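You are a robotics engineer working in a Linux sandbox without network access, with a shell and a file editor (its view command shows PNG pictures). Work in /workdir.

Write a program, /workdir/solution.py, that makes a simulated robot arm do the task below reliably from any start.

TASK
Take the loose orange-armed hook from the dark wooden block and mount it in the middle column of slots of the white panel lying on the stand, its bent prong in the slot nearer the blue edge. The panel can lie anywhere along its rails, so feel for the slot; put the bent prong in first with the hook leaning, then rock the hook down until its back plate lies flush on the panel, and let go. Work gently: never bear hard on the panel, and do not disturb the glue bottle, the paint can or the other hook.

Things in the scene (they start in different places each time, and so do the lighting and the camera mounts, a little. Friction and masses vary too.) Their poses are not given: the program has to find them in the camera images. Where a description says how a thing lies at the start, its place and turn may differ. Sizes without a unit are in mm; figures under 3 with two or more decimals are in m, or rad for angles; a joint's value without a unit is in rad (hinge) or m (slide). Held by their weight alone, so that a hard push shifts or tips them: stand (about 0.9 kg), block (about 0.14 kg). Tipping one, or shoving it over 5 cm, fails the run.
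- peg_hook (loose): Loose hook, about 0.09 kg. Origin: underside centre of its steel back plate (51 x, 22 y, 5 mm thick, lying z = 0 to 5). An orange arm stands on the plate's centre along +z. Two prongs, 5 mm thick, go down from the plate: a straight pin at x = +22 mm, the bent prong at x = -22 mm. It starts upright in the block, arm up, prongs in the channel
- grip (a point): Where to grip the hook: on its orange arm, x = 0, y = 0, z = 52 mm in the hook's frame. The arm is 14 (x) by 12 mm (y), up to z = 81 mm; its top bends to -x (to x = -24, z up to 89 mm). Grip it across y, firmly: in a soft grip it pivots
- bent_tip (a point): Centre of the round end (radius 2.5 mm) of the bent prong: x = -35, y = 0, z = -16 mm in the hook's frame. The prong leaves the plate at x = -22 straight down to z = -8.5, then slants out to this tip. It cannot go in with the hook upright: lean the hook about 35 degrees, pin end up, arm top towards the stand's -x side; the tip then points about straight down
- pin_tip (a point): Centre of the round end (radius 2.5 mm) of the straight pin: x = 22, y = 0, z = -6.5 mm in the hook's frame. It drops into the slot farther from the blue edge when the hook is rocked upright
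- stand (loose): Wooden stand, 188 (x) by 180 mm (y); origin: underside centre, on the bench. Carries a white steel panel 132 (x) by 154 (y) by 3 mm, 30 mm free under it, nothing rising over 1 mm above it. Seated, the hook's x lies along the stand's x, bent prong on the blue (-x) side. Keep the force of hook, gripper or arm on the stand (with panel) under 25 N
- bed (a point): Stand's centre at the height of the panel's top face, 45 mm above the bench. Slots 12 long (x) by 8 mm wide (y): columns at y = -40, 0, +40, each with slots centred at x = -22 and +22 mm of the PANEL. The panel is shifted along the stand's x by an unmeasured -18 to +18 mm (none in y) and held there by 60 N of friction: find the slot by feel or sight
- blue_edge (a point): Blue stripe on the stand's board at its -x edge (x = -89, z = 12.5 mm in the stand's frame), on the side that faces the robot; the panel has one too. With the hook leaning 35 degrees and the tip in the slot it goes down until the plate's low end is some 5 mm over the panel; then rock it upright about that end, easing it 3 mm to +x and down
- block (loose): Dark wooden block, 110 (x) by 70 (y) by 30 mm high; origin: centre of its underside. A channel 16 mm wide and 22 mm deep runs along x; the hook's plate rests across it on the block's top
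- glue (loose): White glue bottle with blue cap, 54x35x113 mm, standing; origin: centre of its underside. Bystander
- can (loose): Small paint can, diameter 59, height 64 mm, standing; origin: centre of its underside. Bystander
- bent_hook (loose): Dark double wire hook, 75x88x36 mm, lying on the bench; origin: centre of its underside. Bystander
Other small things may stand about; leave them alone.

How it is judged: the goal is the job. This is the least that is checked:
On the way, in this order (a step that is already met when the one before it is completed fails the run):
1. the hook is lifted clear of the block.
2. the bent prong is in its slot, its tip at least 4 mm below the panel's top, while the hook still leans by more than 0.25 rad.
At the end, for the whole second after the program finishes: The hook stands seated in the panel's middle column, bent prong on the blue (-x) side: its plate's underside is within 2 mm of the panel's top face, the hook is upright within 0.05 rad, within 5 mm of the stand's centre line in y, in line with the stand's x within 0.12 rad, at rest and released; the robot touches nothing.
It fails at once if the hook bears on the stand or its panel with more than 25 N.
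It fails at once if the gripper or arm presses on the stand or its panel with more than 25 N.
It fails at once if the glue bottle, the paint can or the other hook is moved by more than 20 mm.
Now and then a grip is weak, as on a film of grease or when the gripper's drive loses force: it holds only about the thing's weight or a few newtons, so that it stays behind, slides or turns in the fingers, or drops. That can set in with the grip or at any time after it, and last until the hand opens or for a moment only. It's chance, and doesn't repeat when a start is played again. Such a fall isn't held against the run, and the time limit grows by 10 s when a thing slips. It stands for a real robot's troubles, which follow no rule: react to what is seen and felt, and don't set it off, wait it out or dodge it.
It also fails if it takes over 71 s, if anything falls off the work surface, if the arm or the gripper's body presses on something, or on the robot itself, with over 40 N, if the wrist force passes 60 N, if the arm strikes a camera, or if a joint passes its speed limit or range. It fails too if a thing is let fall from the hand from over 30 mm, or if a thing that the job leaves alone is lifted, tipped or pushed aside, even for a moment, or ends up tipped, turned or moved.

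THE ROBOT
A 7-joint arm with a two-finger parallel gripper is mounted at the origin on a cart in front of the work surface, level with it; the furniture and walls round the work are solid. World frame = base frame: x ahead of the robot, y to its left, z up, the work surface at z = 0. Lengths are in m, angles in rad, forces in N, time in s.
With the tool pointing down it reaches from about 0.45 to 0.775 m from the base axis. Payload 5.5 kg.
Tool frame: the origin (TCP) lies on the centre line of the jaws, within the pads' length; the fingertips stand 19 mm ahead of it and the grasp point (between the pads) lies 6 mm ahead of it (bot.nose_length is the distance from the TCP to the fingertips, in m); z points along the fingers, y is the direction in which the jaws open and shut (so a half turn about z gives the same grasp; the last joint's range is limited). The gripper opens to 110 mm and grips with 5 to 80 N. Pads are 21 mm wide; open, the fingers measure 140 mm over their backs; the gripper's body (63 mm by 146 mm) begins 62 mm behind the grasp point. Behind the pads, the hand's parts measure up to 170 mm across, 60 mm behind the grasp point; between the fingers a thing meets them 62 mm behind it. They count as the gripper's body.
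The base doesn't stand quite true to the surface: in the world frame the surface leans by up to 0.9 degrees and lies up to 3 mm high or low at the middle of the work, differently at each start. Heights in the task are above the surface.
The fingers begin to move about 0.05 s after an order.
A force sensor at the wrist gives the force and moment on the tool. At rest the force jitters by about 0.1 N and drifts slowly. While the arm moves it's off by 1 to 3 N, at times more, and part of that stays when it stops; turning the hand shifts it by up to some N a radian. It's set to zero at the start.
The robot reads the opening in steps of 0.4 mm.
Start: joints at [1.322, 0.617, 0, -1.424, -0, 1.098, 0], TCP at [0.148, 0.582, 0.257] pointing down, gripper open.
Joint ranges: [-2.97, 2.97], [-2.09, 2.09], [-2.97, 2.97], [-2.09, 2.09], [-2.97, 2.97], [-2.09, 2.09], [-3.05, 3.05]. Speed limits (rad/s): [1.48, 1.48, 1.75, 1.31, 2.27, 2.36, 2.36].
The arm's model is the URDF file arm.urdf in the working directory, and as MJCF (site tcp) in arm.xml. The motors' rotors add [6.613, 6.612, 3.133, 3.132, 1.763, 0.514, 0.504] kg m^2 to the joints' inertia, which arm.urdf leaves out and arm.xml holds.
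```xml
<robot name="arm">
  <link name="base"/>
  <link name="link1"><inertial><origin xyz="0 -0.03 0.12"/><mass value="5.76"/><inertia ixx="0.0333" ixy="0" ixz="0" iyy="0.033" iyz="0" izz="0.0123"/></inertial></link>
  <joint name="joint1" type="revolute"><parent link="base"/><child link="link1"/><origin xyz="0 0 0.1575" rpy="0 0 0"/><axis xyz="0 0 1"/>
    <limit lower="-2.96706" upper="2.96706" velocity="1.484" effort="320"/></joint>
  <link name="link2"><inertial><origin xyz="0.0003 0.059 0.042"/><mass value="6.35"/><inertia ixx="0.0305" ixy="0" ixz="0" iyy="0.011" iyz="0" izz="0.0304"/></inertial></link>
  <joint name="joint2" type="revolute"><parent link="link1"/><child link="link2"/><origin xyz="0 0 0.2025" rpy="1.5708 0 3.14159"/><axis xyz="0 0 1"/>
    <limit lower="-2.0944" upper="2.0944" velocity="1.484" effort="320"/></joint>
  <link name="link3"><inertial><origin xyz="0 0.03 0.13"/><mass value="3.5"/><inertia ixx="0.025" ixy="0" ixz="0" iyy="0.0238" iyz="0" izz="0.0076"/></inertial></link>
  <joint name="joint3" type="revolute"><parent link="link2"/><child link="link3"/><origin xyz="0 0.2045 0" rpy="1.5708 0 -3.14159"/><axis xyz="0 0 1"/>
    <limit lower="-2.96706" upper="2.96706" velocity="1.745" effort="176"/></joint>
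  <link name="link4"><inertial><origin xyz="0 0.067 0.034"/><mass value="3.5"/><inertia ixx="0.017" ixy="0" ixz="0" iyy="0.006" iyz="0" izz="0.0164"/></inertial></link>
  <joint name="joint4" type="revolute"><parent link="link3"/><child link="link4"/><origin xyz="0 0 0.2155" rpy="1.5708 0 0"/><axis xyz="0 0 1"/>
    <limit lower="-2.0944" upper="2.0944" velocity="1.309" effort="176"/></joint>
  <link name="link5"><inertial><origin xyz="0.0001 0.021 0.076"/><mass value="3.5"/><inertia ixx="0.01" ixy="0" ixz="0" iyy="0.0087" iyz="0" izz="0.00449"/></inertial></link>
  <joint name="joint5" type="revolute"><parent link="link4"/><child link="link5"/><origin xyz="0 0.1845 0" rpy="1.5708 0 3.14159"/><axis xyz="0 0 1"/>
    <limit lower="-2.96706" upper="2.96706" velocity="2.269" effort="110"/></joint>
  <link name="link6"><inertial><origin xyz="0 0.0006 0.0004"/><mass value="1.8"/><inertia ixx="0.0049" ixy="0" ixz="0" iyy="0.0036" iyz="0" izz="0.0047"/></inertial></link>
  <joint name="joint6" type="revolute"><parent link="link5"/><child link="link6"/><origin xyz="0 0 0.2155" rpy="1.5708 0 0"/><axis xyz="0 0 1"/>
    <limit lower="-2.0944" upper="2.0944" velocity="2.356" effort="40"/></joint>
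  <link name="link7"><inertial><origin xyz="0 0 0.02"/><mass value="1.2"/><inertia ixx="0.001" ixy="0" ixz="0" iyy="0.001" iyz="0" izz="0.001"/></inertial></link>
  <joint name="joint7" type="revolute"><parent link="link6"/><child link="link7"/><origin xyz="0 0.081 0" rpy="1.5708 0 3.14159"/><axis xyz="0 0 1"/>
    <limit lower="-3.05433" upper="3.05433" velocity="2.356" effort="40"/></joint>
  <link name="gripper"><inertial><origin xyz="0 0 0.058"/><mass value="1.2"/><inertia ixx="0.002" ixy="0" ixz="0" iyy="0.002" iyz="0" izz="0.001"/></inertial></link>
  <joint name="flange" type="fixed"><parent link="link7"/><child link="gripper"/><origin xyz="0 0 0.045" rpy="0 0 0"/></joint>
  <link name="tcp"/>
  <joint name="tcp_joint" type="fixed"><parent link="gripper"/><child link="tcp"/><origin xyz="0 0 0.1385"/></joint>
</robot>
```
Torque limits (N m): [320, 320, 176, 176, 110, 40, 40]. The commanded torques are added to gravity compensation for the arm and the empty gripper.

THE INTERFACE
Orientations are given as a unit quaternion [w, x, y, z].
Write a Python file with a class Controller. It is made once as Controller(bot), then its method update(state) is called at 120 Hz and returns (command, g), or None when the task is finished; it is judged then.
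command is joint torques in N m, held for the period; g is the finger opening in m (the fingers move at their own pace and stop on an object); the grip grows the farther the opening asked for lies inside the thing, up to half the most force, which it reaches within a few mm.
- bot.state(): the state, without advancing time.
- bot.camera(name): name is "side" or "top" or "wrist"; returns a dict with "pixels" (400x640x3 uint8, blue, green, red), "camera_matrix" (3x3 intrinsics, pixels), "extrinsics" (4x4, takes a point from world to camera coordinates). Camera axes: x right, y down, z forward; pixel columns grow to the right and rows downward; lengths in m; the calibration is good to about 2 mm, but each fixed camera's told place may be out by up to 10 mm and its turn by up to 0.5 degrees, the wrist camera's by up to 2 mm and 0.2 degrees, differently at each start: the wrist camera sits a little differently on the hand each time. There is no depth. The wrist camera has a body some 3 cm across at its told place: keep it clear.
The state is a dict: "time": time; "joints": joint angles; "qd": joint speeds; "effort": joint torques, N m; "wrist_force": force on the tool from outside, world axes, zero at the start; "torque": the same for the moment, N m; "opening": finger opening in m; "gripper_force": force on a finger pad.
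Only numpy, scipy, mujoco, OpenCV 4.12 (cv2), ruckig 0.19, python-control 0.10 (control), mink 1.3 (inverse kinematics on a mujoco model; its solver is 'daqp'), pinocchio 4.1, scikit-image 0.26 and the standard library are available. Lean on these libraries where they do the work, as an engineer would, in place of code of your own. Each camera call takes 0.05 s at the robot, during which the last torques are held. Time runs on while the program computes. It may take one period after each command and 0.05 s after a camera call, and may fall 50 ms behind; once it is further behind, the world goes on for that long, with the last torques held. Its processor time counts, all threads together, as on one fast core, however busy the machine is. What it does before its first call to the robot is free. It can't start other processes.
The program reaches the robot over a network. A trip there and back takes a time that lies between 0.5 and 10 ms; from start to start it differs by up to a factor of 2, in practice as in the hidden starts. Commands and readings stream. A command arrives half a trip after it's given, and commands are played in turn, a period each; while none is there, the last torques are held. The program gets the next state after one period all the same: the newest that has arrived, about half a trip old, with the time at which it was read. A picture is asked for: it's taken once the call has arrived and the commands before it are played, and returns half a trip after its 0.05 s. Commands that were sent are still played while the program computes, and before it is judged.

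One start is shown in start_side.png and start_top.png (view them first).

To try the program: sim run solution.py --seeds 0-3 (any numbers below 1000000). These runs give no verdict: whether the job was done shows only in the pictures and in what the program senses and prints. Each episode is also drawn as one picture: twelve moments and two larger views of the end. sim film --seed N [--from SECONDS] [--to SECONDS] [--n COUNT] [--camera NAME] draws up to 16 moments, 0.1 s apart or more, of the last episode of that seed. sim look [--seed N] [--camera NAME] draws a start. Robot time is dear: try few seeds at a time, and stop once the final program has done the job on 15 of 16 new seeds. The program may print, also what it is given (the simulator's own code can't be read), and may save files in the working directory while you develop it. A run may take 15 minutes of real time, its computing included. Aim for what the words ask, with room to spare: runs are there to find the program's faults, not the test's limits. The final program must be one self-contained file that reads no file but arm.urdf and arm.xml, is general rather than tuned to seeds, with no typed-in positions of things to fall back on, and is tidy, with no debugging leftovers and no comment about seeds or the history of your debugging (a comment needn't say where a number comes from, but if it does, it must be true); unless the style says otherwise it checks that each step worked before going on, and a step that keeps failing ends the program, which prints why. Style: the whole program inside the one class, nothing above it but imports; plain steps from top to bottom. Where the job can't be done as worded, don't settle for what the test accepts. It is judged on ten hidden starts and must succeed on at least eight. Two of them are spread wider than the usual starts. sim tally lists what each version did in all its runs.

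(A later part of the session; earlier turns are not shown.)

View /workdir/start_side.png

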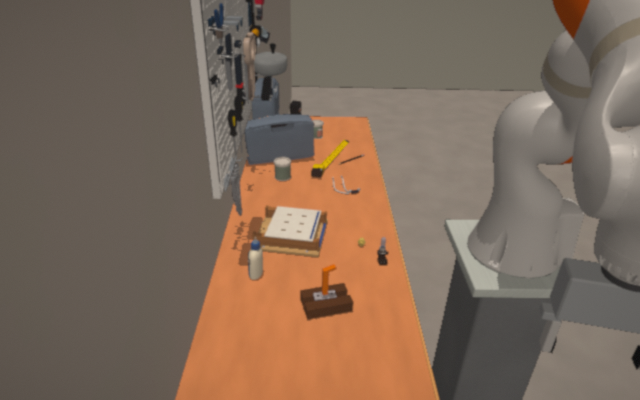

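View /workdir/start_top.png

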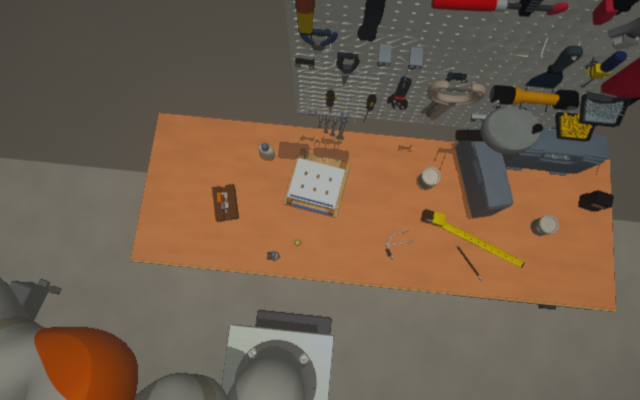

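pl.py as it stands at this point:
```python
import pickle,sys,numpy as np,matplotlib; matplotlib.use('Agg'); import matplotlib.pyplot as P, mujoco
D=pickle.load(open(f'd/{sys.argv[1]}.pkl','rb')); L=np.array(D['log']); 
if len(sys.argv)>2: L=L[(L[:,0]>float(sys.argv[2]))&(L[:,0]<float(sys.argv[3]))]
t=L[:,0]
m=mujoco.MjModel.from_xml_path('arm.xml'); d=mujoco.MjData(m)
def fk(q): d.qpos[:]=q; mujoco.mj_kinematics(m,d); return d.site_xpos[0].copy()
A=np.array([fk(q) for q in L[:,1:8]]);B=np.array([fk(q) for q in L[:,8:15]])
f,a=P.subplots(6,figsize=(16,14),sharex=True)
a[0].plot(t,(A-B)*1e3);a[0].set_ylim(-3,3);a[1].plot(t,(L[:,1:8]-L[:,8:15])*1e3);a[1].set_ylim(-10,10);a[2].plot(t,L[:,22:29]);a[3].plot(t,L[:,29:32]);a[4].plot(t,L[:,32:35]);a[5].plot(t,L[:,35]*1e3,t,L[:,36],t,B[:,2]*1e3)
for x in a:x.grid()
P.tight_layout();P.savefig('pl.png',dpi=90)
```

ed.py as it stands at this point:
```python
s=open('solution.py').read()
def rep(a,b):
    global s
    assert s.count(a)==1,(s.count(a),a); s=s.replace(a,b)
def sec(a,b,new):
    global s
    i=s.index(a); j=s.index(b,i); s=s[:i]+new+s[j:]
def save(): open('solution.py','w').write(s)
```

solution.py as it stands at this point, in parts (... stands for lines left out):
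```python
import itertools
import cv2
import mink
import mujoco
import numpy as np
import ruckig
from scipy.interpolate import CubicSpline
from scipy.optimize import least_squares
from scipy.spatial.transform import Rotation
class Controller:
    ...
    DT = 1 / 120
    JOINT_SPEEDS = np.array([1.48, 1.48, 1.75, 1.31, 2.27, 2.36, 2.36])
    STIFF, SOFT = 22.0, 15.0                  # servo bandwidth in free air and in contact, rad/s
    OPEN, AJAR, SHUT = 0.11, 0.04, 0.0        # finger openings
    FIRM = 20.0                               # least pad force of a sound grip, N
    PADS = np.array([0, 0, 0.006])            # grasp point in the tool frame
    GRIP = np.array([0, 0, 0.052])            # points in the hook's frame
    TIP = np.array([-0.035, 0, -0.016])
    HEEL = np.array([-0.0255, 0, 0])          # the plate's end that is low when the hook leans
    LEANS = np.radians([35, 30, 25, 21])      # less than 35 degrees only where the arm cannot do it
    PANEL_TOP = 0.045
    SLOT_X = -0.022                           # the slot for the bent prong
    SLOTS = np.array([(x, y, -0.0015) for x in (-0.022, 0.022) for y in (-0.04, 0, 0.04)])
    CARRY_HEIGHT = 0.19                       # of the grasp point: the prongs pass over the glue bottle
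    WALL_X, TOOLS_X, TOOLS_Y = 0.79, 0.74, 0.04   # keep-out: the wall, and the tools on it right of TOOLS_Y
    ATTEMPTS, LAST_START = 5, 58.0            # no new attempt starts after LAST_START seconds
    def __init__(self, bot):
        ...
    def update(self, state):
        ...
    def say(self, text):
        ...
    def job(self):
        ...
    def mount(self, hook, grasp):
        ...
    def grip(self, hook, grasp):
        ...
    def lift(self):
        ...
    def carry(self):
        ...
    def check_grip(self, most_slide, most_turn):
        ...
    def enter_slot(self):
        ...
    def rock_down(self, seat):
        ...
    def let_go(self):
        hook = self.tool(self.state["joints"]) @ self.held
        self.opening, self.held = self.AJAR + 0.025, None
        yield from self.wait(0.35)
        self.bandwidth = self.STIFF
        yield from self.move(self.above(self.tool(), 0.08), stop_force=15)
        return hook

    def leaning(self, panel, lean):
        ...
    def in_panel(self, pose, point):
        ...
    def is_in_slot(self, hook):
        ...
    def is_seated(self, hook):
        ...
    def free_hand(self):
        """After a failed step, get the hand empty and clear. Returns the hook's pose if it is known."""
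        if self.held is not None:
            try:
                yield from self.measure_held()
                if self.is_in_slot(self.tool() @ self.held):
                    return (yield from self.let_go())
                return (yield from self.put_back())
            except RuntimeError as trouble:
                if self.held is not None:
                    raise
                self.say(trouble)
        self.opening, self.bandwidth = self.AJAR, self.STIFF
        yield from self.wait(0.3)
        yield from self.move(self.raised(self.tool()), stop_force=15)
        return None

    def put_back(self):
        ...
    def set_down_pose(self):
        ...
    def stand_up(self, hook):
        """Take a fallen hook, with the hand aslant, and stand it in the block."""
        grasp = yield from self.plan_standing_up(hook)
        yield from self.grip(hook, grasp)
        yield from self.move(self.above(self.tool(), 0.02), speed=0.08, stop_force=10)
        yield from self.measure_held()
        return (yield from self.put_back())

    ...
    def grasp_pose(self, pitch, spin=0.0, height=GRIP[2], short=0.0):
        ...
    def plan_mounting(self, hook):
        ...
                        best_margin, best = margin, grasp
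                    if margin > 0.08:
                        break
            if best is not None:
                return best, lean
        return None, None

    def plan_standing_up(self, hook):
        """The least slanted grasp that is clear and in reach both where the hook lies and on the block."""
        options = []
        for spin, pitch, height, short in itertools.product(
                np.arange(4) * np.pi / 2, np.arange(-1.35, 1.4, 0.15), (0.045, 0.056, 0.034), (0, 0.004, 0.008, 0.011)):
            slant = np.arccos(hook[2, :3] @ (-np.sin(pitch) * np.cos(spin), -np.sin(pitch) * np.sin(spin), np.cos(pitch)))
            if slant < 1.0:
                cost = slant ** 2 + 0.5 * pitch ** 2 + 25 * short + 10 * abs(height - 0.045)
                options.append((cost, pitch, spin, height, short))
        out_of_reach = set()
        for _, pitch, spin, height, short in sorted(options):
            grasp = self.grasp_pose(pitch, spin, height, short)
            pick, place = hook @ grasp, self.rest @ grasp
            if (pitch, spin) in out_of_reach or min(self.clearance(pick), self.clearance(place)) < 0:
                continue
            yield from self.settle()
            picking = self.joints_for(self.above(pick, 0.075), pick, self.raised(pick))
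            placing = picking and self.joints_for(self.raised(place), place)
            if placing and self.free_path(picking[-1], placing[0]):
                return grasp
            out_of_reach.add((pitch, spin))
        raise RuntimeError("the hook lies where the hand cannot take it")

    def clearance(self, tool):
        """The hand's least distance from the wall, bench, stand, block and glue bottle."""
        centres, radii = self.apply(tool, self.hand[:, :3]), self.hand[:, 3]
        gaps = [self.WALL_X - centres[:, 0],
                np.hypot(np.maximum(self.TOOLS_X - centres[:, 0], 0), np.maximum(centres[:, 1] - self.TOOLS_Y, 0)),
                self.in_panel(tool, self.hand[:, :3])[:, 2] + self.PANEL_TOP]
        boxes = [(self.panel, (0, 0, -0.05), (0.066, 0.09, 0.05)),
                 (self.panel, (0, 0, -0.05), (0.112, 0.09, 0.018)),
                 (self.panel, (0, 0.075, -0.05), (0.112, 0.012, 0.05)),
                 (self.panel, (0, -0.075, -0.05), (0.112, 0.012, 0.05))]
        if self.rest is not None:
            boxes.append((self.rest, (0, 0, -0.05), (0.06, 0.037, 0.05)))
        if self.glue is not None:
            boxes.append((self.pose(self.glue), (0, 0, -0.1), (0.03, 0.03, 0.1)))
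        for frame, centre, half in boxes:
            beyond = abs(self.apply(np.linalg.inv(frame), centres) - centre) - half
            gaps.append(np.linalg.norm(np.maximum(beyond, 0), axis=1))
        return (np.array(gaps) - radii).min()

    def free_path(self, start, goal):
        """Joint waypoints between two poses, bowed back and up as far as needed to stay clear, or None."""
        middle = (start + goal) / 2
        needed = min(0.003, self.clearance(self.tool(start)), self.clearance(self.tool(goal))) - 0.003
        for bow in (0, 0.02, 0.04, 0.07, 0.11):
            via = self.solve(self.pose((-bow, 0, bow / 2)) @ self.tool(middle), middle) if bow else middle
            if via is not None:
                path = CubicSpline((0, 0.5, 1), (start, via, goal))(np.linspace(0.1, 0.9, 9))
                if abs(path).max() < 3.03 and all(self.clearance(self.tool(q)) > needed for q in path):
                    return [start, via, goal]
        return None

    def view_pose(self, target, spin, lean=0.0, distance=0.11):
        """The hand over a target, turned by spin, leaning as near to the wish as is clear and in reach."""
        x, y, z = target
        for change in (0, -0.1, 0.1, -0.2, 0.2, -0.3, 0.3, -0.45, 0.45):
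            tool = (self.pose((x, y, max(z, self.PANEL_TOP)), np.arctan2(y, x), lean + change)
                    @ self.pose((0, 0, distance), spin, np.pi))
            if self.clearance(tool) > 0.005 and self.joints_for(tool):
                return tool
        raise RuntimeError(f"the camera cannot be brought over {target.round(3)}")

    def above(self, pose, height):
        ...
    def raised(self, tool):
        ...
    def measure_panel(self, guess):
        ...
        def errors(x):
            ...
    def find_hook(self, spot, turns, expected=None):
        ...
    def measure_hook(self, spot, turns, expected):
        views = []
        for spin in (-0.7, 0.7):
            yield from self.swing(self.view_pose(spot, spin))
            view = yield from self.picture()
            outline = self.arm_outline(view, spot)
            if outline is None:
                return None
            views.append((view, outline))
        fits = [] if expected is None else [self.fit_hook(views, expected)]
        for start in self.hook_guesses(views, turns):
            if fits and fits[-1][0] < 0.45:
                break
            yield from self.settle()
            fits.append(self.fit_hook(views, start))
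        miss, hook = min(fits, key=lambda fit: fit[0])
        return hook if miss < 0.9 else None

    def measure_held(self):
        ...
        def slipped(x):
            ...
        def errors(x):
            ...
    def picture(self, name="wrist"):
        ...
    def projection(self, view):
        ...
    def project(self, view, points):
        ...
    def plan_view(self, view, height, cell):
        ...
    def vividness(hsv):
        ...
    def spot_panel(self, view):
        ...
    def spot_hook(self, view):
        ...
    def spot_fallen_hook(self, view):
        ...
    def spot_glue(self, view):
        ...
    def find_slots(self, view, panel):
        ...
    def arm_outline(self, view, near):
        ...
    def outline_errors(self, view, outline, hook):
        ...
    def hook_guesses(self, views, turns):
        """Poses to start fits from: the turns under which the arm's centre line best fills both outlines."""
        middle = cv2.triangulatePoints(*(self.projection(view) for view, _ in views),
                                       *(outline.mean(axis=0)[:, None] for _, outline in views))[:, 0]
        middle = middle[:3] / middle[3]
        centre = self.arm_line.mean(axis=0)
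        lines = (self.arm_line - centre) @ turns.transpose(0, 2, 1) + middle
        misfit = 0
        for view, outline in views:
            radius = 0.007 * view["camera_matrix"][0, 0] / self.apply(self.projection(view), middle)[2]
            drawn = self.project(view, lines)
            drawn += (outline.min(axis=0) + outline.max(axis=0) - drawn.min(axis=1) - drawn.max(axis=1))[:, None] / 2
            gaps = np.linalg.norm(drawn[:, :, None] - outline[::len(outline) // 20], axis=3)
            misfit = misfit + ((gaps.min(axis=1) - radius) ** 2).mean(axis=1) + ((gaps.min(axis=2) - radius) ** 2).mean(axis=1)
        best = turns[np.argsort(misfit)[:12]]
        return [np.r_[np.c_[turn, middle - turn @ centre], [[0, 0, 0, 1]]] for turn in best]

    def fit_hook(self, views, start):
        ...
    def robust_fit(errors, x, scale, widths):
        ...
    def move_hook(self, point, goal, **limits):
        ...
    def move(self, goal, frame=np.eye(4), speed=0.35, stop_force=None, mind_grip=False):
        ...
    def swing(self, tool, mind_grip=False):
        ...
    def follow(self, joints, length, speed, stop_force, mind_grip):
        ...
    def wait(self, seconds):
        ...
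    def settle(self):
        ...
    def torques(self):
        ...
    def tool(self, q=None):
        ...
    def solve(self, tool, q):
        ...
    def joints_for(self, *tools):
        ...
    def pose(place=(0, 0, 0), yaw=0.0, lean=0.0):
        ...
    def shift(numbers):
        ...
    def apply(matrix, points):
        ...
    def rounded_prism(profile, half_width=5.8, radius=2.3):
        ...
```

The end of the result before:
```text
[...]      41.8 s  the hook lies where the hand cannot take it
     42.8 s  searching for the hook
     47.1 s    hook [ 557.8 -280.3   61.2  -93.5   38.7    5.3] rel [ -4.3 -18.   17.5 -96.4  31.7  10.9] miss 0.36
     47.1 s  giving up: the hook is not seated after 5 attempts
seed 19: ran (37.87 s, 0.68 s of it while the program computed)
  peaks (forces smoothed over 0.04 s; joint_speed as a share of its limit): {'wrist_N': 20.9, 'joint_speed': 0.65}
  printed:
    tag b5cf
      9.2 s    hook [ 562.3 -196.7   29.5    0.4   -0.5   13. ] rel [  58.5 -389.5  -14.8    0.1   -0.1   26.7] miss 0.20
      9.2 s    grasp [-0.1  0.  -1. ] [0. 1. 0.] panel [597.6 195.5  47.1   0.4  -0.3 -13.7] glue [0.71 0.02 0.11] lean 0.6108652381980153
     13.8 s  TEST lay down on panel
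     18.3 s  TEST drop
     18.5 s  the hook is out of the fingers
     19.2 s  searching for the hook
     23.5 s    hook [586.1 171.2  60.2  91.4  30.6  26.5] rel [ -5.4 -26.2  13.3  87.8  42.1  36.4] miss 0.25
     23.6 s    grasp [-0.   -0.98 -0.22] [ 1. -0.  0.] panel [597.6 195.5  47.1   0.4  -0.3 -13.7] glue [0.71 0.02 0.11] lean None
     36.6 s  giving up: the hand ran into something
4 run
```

```bash
cd /workdir; cp $(ls -t pics/film_*_12.png | head -1) f.png; python - <<'E'
import pickle,cv2,numpy as np
o=[]
for t in 'bf57 277b 7a5d b5cf'.split():
    S=pickle.load(open(f'd/{t}.pkl','rb'))['shots']; print([round(v['t'],1) for v in S]); o.append(np.hstack([S[i]['pixels'] for i in (8,10,min(11,len(S)-1))]))
cv2.imwrite('m.png',np.vstack(o))
E
python pl.py 277b 25 40
```

View /workdir/m.png

View /workdir/f.png

View /workdir/pl.png

```text
[0.2, 3.2, 4.5, 5.7, 7.6, 9.3, 13.6, 19.3, 21.0, 22.3, 24.0, 26.7, 28.0, 29.7, 32.4, 33.7, 35.4, 38.0, 39.3, 41.0, 43.6, 44.9, 46.6]
[0.2, 3.4, 4.7, 6.0, 7.8, 9.5, 14.7, 20.4, 22.1, 23.4, 25.1, 29.4, 32.8, 34.0]
[0.2, 3.7, 4.9, 6.2, 8.2, 10.0, 14.8, 20.8, 22.5, 23.8, 25.5, 27.9, 29.2, 30.9, 33.3, 34.6, 36.3, 38.6, 39.9, 41.6, 44.0, 45.3, 47.0]
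[0.2, 3.0, 4.2, 5.5, 7.3, 9.1, 12.9, 18.5, 20.3, 21.6, 23.3, 28.2, 31.2, 32.4]
```

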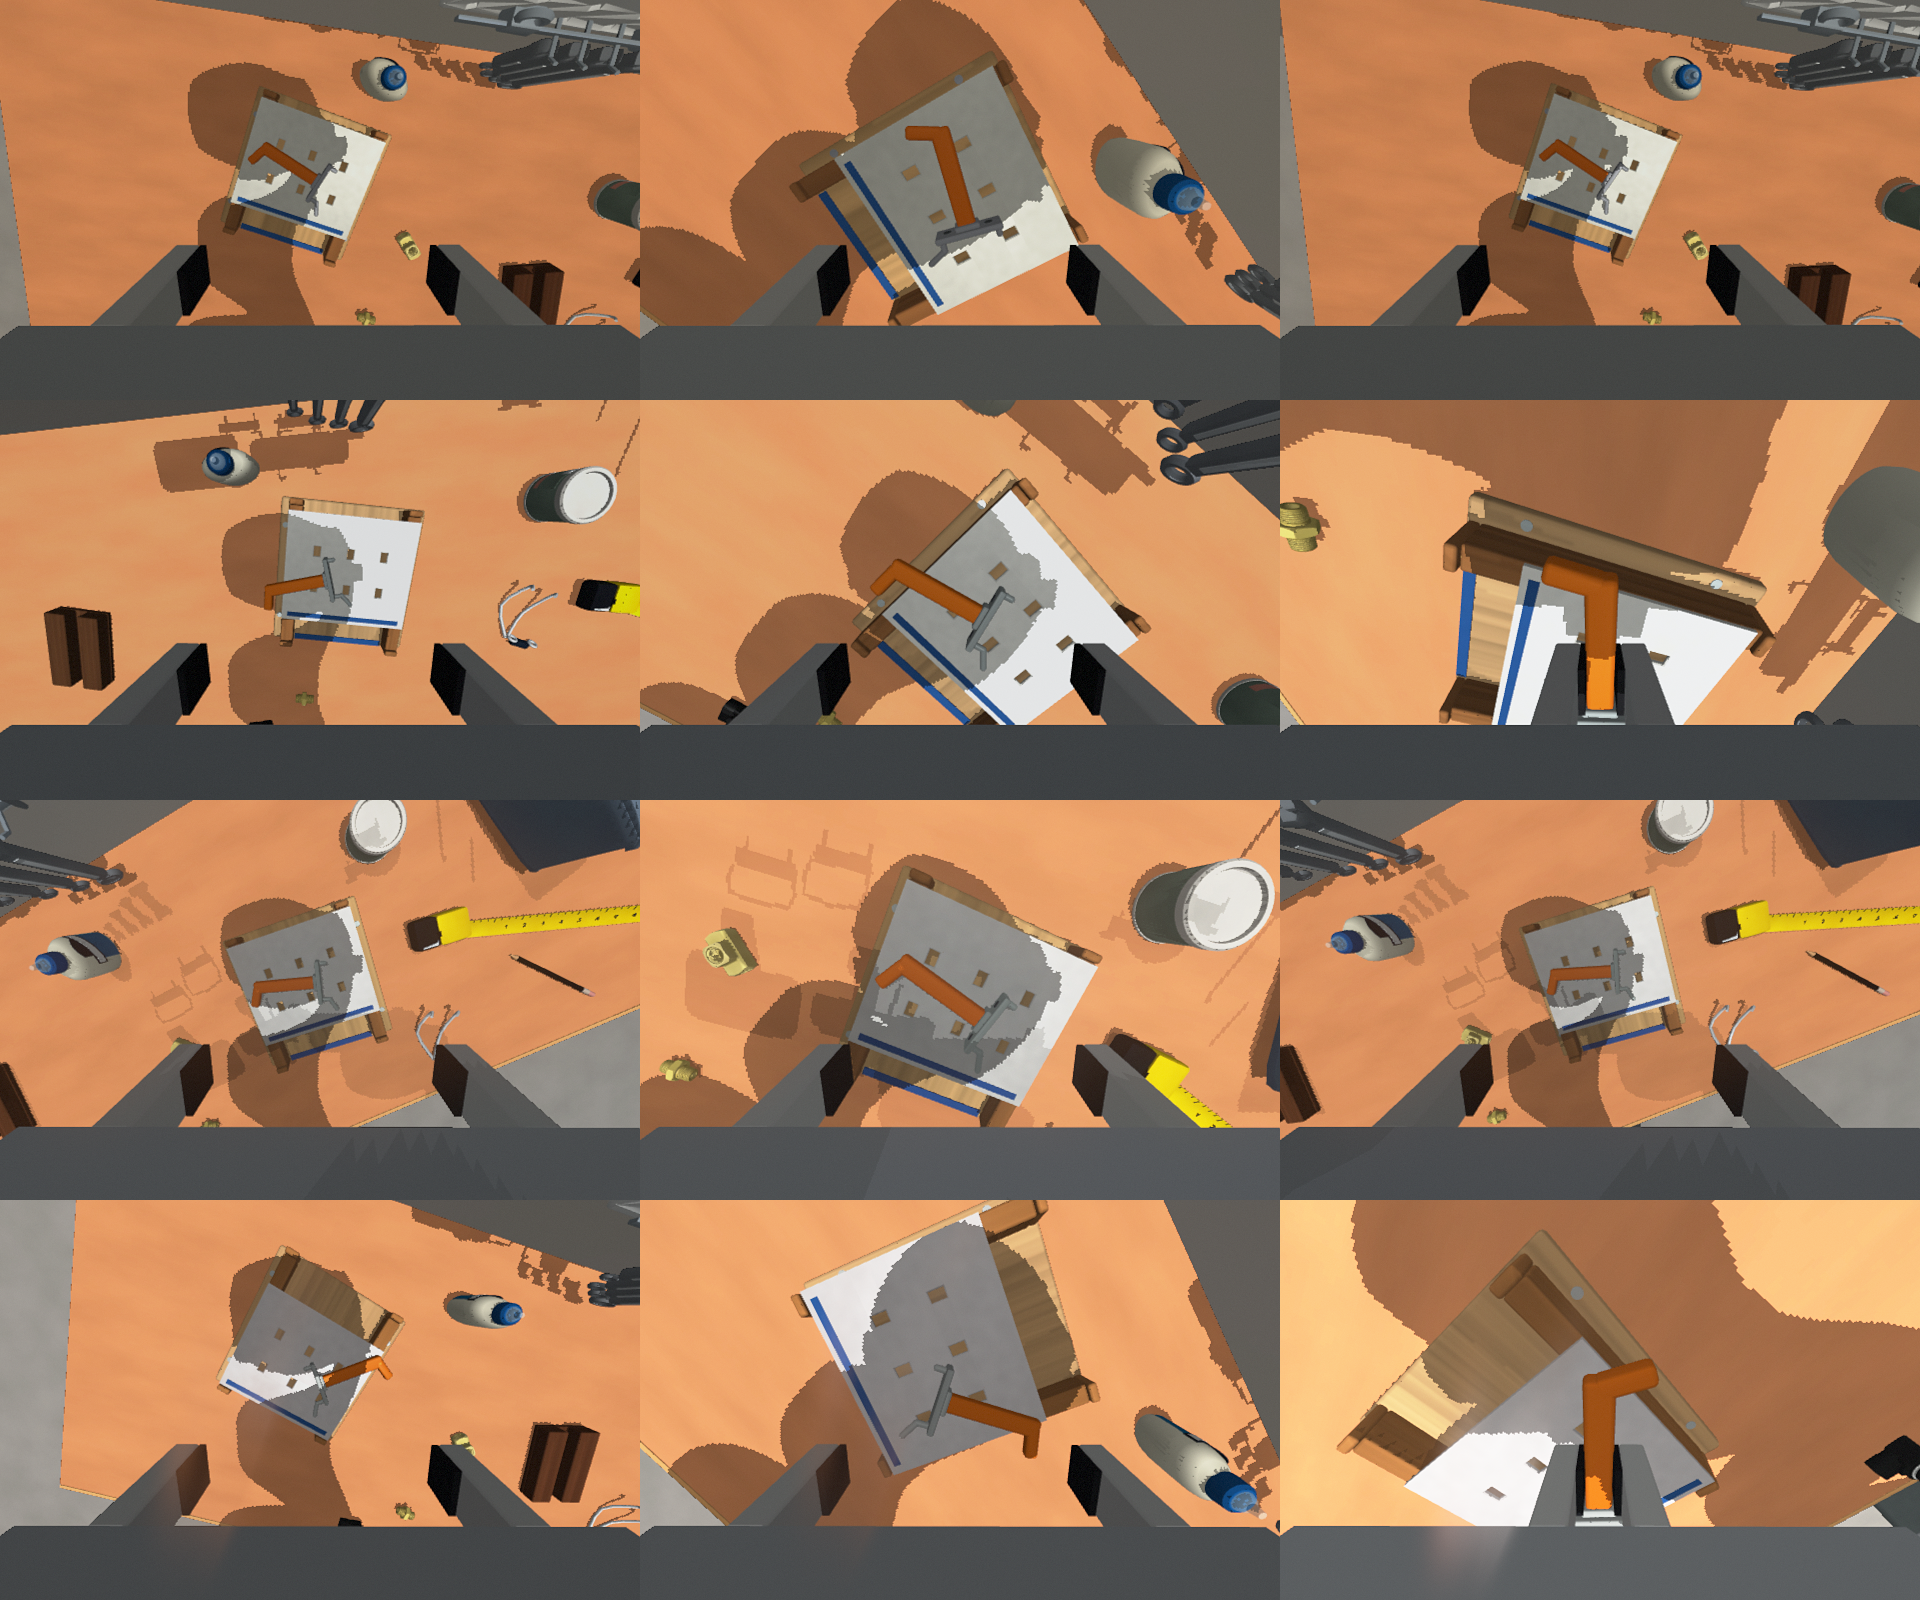

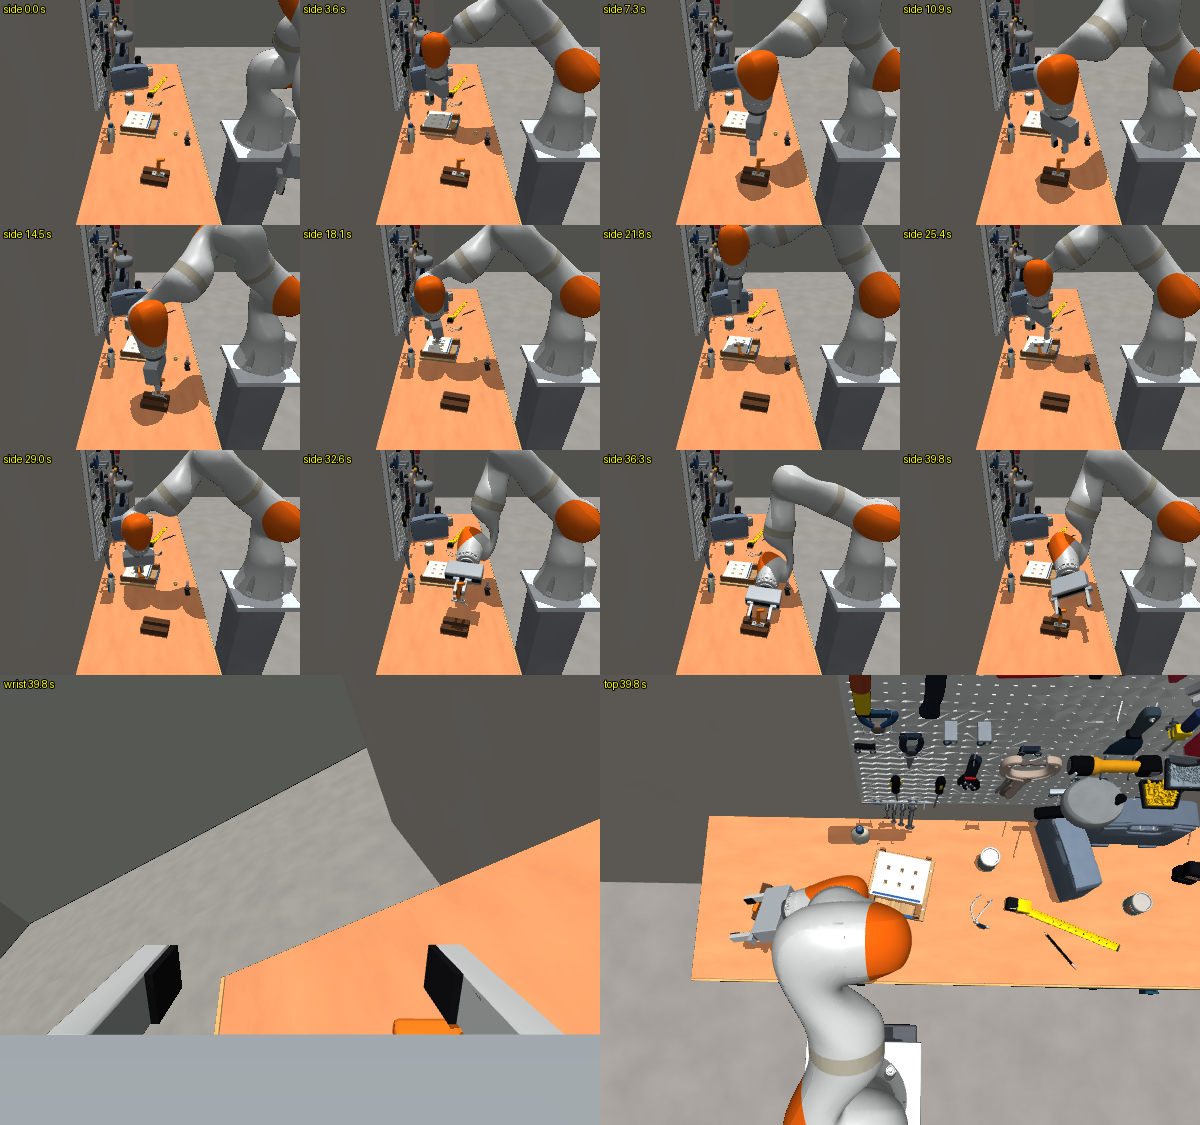

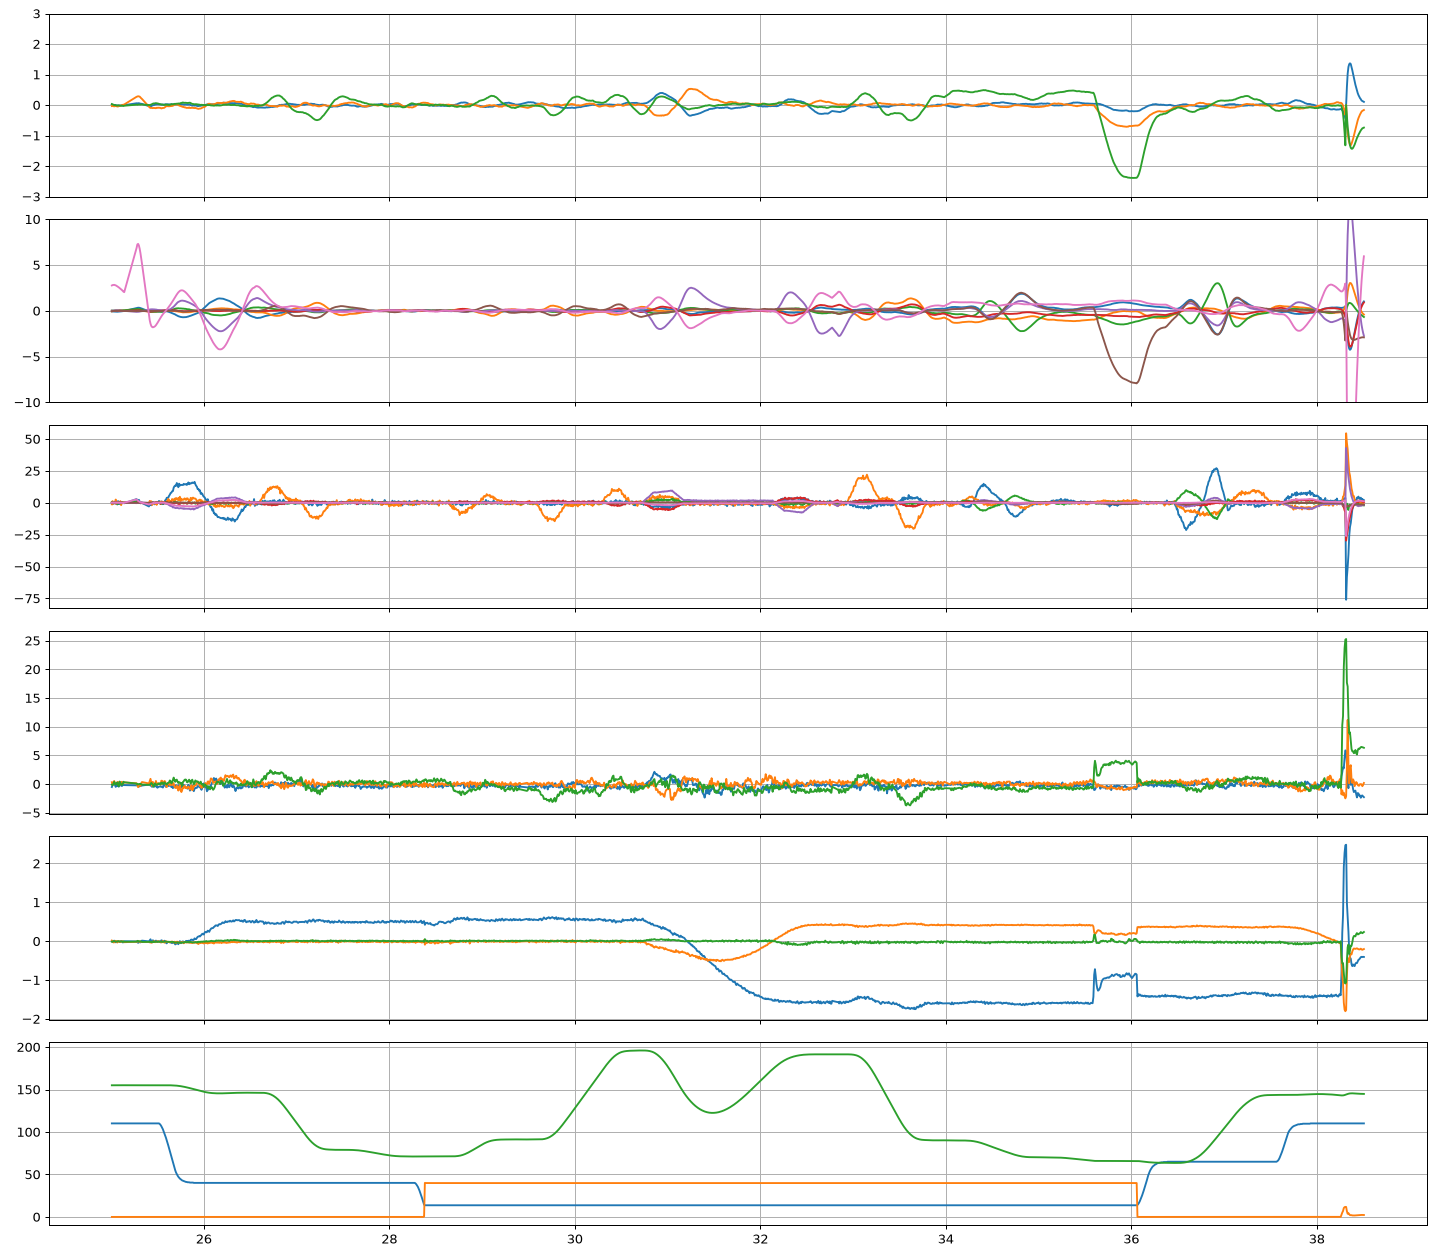

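```bash
cd /workdir; python - <<'E'
from ed import *
rep("self.move(self.above(self.tool(), 0.08), stop_force=15)","self.move(self.raised(self.tool()), stop_force=15)")
rep("        grasp = yield from self.plan_standing_up(hook)","        grasp, self.rest = yield from self.plan_standing_up(hook)")
sec("    def plan_standing_up","    def clearance",'''    def plan_standing_up(self, hook):
        """The least slanted grasp that suits both the fallen hook and the block, and the pose to stand it in."""
        options = []
        for spin, pitch, height, short, turn in itertools.product(
                np.arange(4) * np.pi / 2, np.arange(-1.3, 1.35, 0.13), (0.045, 0.034, 0.056),
                (0, 0.005, 0.009, 0.011, 0.013), (0, np.pi)):
            slant = np.arccos(hook[2, :3] @ (-np.sin(pitch) * np.cos(spin), -np.sin(pitch) * np.sin(spin), np.cos(pitch)))
            if slant < 0.9:
                cost = slant ** 2 + 0.6 * pitch ** 2 + 25 * short + 10 * abs(height - 0.045) + 0.1 * turn
                options.append((cost, pitch, spin, turn, height, short))
        tried = set()
        for _, pitch, spin, turn, height, short in sorted(options):
            if (pitch, spin, turn) in tried:
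                continue
            grasp, rest = self.grasp_pose(pitch, spin, height, short), self.rest @ self.pose(yaw=turn)
            pick, place = hook @ grasp, rest @ grasp
            if self.clearance(pick) < 0:
                continue
            tried.add((pitch, spin, turn))
            if self.clearance(place) < 0:
                continue
            yield from self.settle()
            picking = self.joints_for(self.above(pick, 0.075), pick, self.raised(pick))
            placing = picking and self.joints_for(self.raised(place), place)
            if placing and self.free_path(picking[-1], placing[0]):
                return grasp, rest
        raise RuntimeError("the hook lies where the hand cannot take it")

''')
sec("    def clearance","    def view_pose",'''    def clearance(self, tool):
        """The hand's least distance from the furniture, bench, stand, block and glue bottle."""
        boxes = [(np.eye(4), low, high) for low, high in self.FURNITURE] + [
            (self.panel, (-1, -1, -1), (1, 1, -self.PANEL_TOP)),             # bench
            (self.panel, (-0.112, -0.09, -1), (0.112, 0.09, -0.032)),        # stand's board, wherever the panel lies
            (self.panel, (-0.112, 0.063, -1), (0.112, 0.087, 0)),            # rails
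            (self.panel, (-0.112, -0.087, -1), (0.112, -0.063, 0)),
            (self.panel, (-0.066, -0.077, -1), (0.066, 0.077, 0))]           # panel
        if self.rest is not None:
            boxes.append((self.rest, (-0.06, -0.037, -1), (0.06, 0.037, 0)))
        if self.glue is not None:
            boxes.append((self.pose(self.glue), (-0.03, -0.03, -1), (0.03, 0.03, 0)))
        frames, lows, highs = map(np.array, zip(*boxes))
        centres = (self.apply(tool, self.hand[:, :3])[None] - frames[:, None, :3, 3]) @ frames[:, :3, :3]
        distances = np.linalg.norm(centres - np.clip(centres, lows[:, None], highs[:, None]), axis=2)
        return (distances - self.hand[:, 3]).min()

    def free_path(self, start, goal):
        """Joint waypoints between two poses, bowed back and up as far as needed to stay clear and high, or None."""
        ends = self.tool(start), self.tool(goal)
        least_gap = min(0.003, *map(self.clearance, ends)) - 0.003
        least_height = min(end[2, 3] for end in ends) - 0.012
        middle = (start + goal) / 2
        sag = max(0, (ends[0][2, 3] + ends[1][2, 3]) / 2 - self.tool(middle)[2, 3])
        for back, up in ((0, 0), (0, sag), (0.02, sag), (0.04, sag + 0.01), (0.07, sag + 0.02), (0.11, sag + 0.04)):
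            via = self.solve(self.pose((-back, 0, up)) @ self.tool(middle), middle) if back or up else middle
            if via is None:
                continue
            path = CubicSpline((0, 0.5, 1), (start, via, goal))(np.linspace(0.1, 0.9, 9))
            if (abs(path) < self.model.jnt_range[:, 1] - 0.02).all() and all(
                    tool[2, 3] > least_height and self.clearance(tool) > least_gap for tool in map(self.tool, path)):
                return [start, via, goal]
        return None

''')
sec("    WALL_X,","    ATTEMPTS",'''    FURNITURE = (((0.79, -2, -1), (2, 2, 2)),             # keep-out boxes: the wall,
                 ((0.74, -2, -1), (2, 0.04, 2)),          # the tools that hang on it,
                 ((0.50, -2, -1), (2, -0.43, 0.5)))       # the toolbox end of the bench
''')
rep("""        for spin in (-0.7, 0.7):
            yield from self.swing(self.view_pose(spot, spin))""","""        fallen = expected is None and self.rest is not None       # its arm may lie along the line between two views
        for spin, lean in ((-0.7, 0), (0.7, 0), (0, 0.35))[:3 if fallen else 2]:
            yield from self.swing(self.view_pose(spot, spin, lean))""")
rep("for view, _ in views),","for view, _ in views[:2]),")
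rep("for _, outline in views))[:, 0]","for _, outline in views[:2]))[:, 0]")
rep("best fills both outlines","best fills the outlines")
save()
E
cat > mc.py <<'E'
import numpy as np,solution,time,collections
np.set_printoptions(precision=2,suppress=True,linewidth=170)
def run(g):
    try:
        while 1: next(g)
    except StopIteration as e: return e.value
c=solution.Controller(None); rng=np.random.default_rng(0); R=collections.Counter(); T=[]
for i in range(80):
    sg=rng.choice([-1,1]); c.panel=c.pose((rng.uniform(.53,.63),sg*rng.uniform(.1,.26),.045),rng.uniform(-.3,.3)); c.rest=c.pose((rng.uniform(.48,.6),-sg*rng.uniform(.1,.26),.03),rng.uniform(-.3,.3)); c.glue=np.array([.71,.03,.113])
    on=i%2; p=c.panel[:3,3]+[*rng.uniform(-.03,.03,2),0] if on else np.r_[rng.uniform(.46,.6),-sg*.02+rng.uniform(-.02,.02),0]
    kind=i//2%4
    B=c.shift([0,0,.011,1.63*rng.choice([-1,1]),0,0]) if kind<3 else c.shift([0,0,.026,0,1.81,0])
    h=c.pose(p,rng.uniform(-3.14,3.14))@B; h[:2,3]-=(h[:3,:3]@[0,0,.04])[:2]
    t=time.time()
    try:
        g,r=run(c.plan_standing_up(h)); T.append(time.time()-t); flip=r[0,0]<0; c.rest=r
        q=c.joints_for(c.raised(r@g))[0]; v=c.joints_for(c.view_pose(c.apply(r,c.GRIP),-.7))[0]
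        v0=c.joints_for(c.view_pose(c.apply(h,c.GRIP),0,.35))[0]
        g2,l=run(c.plan_mounting(r)); a,b=c.joints_for(c.raised(r@g2))[0],c.joints_for(c.raised(c.panel@g2))[0]
        v2=c.joints_for(c.view_pose(c.apply(r,c.GRIP),.7))[0]
        ok=[bool(c.free_path(*z)) for z in((v0,c.joints_for(c.above(h@g,.075))[0]),(q,v),(v2,c.joints_for(c.above(r@g2,.075))[0]),(a,b))]
        R[(kind<3,'ok' if all(ok) else str(ok),bool(flip))]+=1
    except RuntimeError as e: R[(kind<3,'no')]+=1; print(kind,on,h[:3,3],h[:3,2],h[:3,0],c.rest[:2,3])
print(R,np.percentile(T,[50,90,100]))
E
python mc.py
```

```text
3 0 [ 0.62 -0.    0.03] [-0.77 -0.6  -0.24] [ 0.19  0.15 -0.97] [ 0.52 -0.21]
3 1 [ 0.64 -0.23  0.07] [-0.92  0.31 -0.24] [ 0.22 -0.08 -0.97] [0.59 0.18]
1 1 [0.58 0.06 0.06] [ 0.84  0.54 -0.06] [-0.54  0.84  0.  ] [ 0.48 -0.22]
3 0 [0.43 0.01 0.03] [ 0.84 -0.49 -0.24] [-0.2   0.12 -0.97] [ 0.5  -0.17]
3 0 [0.57 0.01 0.03] [-0.5  -0.83 -0.24] [ 0.12  0.2  -0.97] [ 0.49 -0.11]
3 1 [0.59 0.19 0.07] [-0.32 -0.92 -0.24] [ 0.08  0.22 -0.97] [ 0.54 -0.18]
2 0 [0.54 0.02 0.01] [ 0.96  0.27 -0.06] [ 0.27 -0.96  0.  ] [0.57 0.25]
3 0 [0.5  0.03 0.03] [ 0.95  0.19 -0.24] [-0.23 -0.05 -0.97] [0.55 0.11]
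3 1 [0.63 0.29 0.07] [-0.68 -0.7  -0.24] [ 0.16  0.17 -0.97] [ 0.5  -0.16]
0 0 [0.51 0.05 0.01] [-0.88 -0.47 -0.06] [ 0.47 -0.88  0.  ] [0.55 0.18]
3 1 [ 0.6  -0.18  0.07] [-0.43  0.87 -0.24] [ 0.1  -0.21 -0.97] [0.56 0.23]
3 0 [ 0.5  -0.05  0.03] [-0.23  0.94 -0.24] [ 0.06 -0.23 -0.97] [ 0.59 -0.24]
3 1 [0.58 0.17 0.07] [-0.35 -0.91 -0.24] [ 0.08  0.22 -0.97] [ 0.54 -0.23]
2 1 [0.58 0.22 0.06] [ 1.    0.06 -0.06] [ 0.06 -1.    0.  ] [ 0.57 -0.18]
3 0 [ 0.47 -0.04  0.03] [ 0.81  0.54 -0.24] [-0.2  -0.13 -0.97] [ 0.5  -0.22]
3 1 [ 0.59 -0.09  0.07] [ 0.34 -0.91 -0.24] [-0.08  0.22 -0.97] [0.57 0.19]
1 1 [ 0.6  -0.26  0.06] [ 0.61  0.79 -0.06] [-0.79  0.61  0.  ] [0.5  0.11]
2 0 [0.5  0.01 0.01] [-0.89  0.44 -0.06] [0.45 0.9  0.  ] [0.52 0.24]
3 0 [0.58 0.05 0.03] [-0.63 -0.74 -0.24] [ 0.15  0.18 -0.97] [0.51 0.12]
3 1 [ 0.65 -0.25  0.07] [-0.9   0.37 -0.24] [ 0.22 -0.09 -0.97] [0.56 0.16]
2 0 [ 0.61 -0.03  0.01] [-1.    0.03 -0.06] [-0.03 -1.    0.  ] [ 0.56 -0.14]
3 0 [0.56 0.04 0.03] [-0.97 -0.09 -0.24] [ 0.24  0.02 -0.97] [0.57 0.17]
3 1 [ 0.63 -0.19  0.07] [-0.61  0.76 -0.24] [ 0.15 -0.18 -0.97] [0.5  0.25]
2 1 [0.61 0.22 0.06] [ 0.96  0.28 -0.06] [ 0.28 -0.96  0.  ] [ 0.58 -0.11]
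3 0 [ 0.45 -0.    0.03] [ 0.59 -0.77 -0.24] [-0.14  0.19 -0.97] [ 0.5 -0.2]
3 1 [0.51 0.28 0.07] [ 0.29 -0.93 -0.24] [-0.07  0.23 -0.97] [ 0.51 -0.16]
Counter({(True, 'ok', False): 41, (False, 'no'): 18, (True, 'ok', True): 11, (True, 'no'): 8, (False, 'ok', True): 2}) [0.05 0.08 0.16]
```

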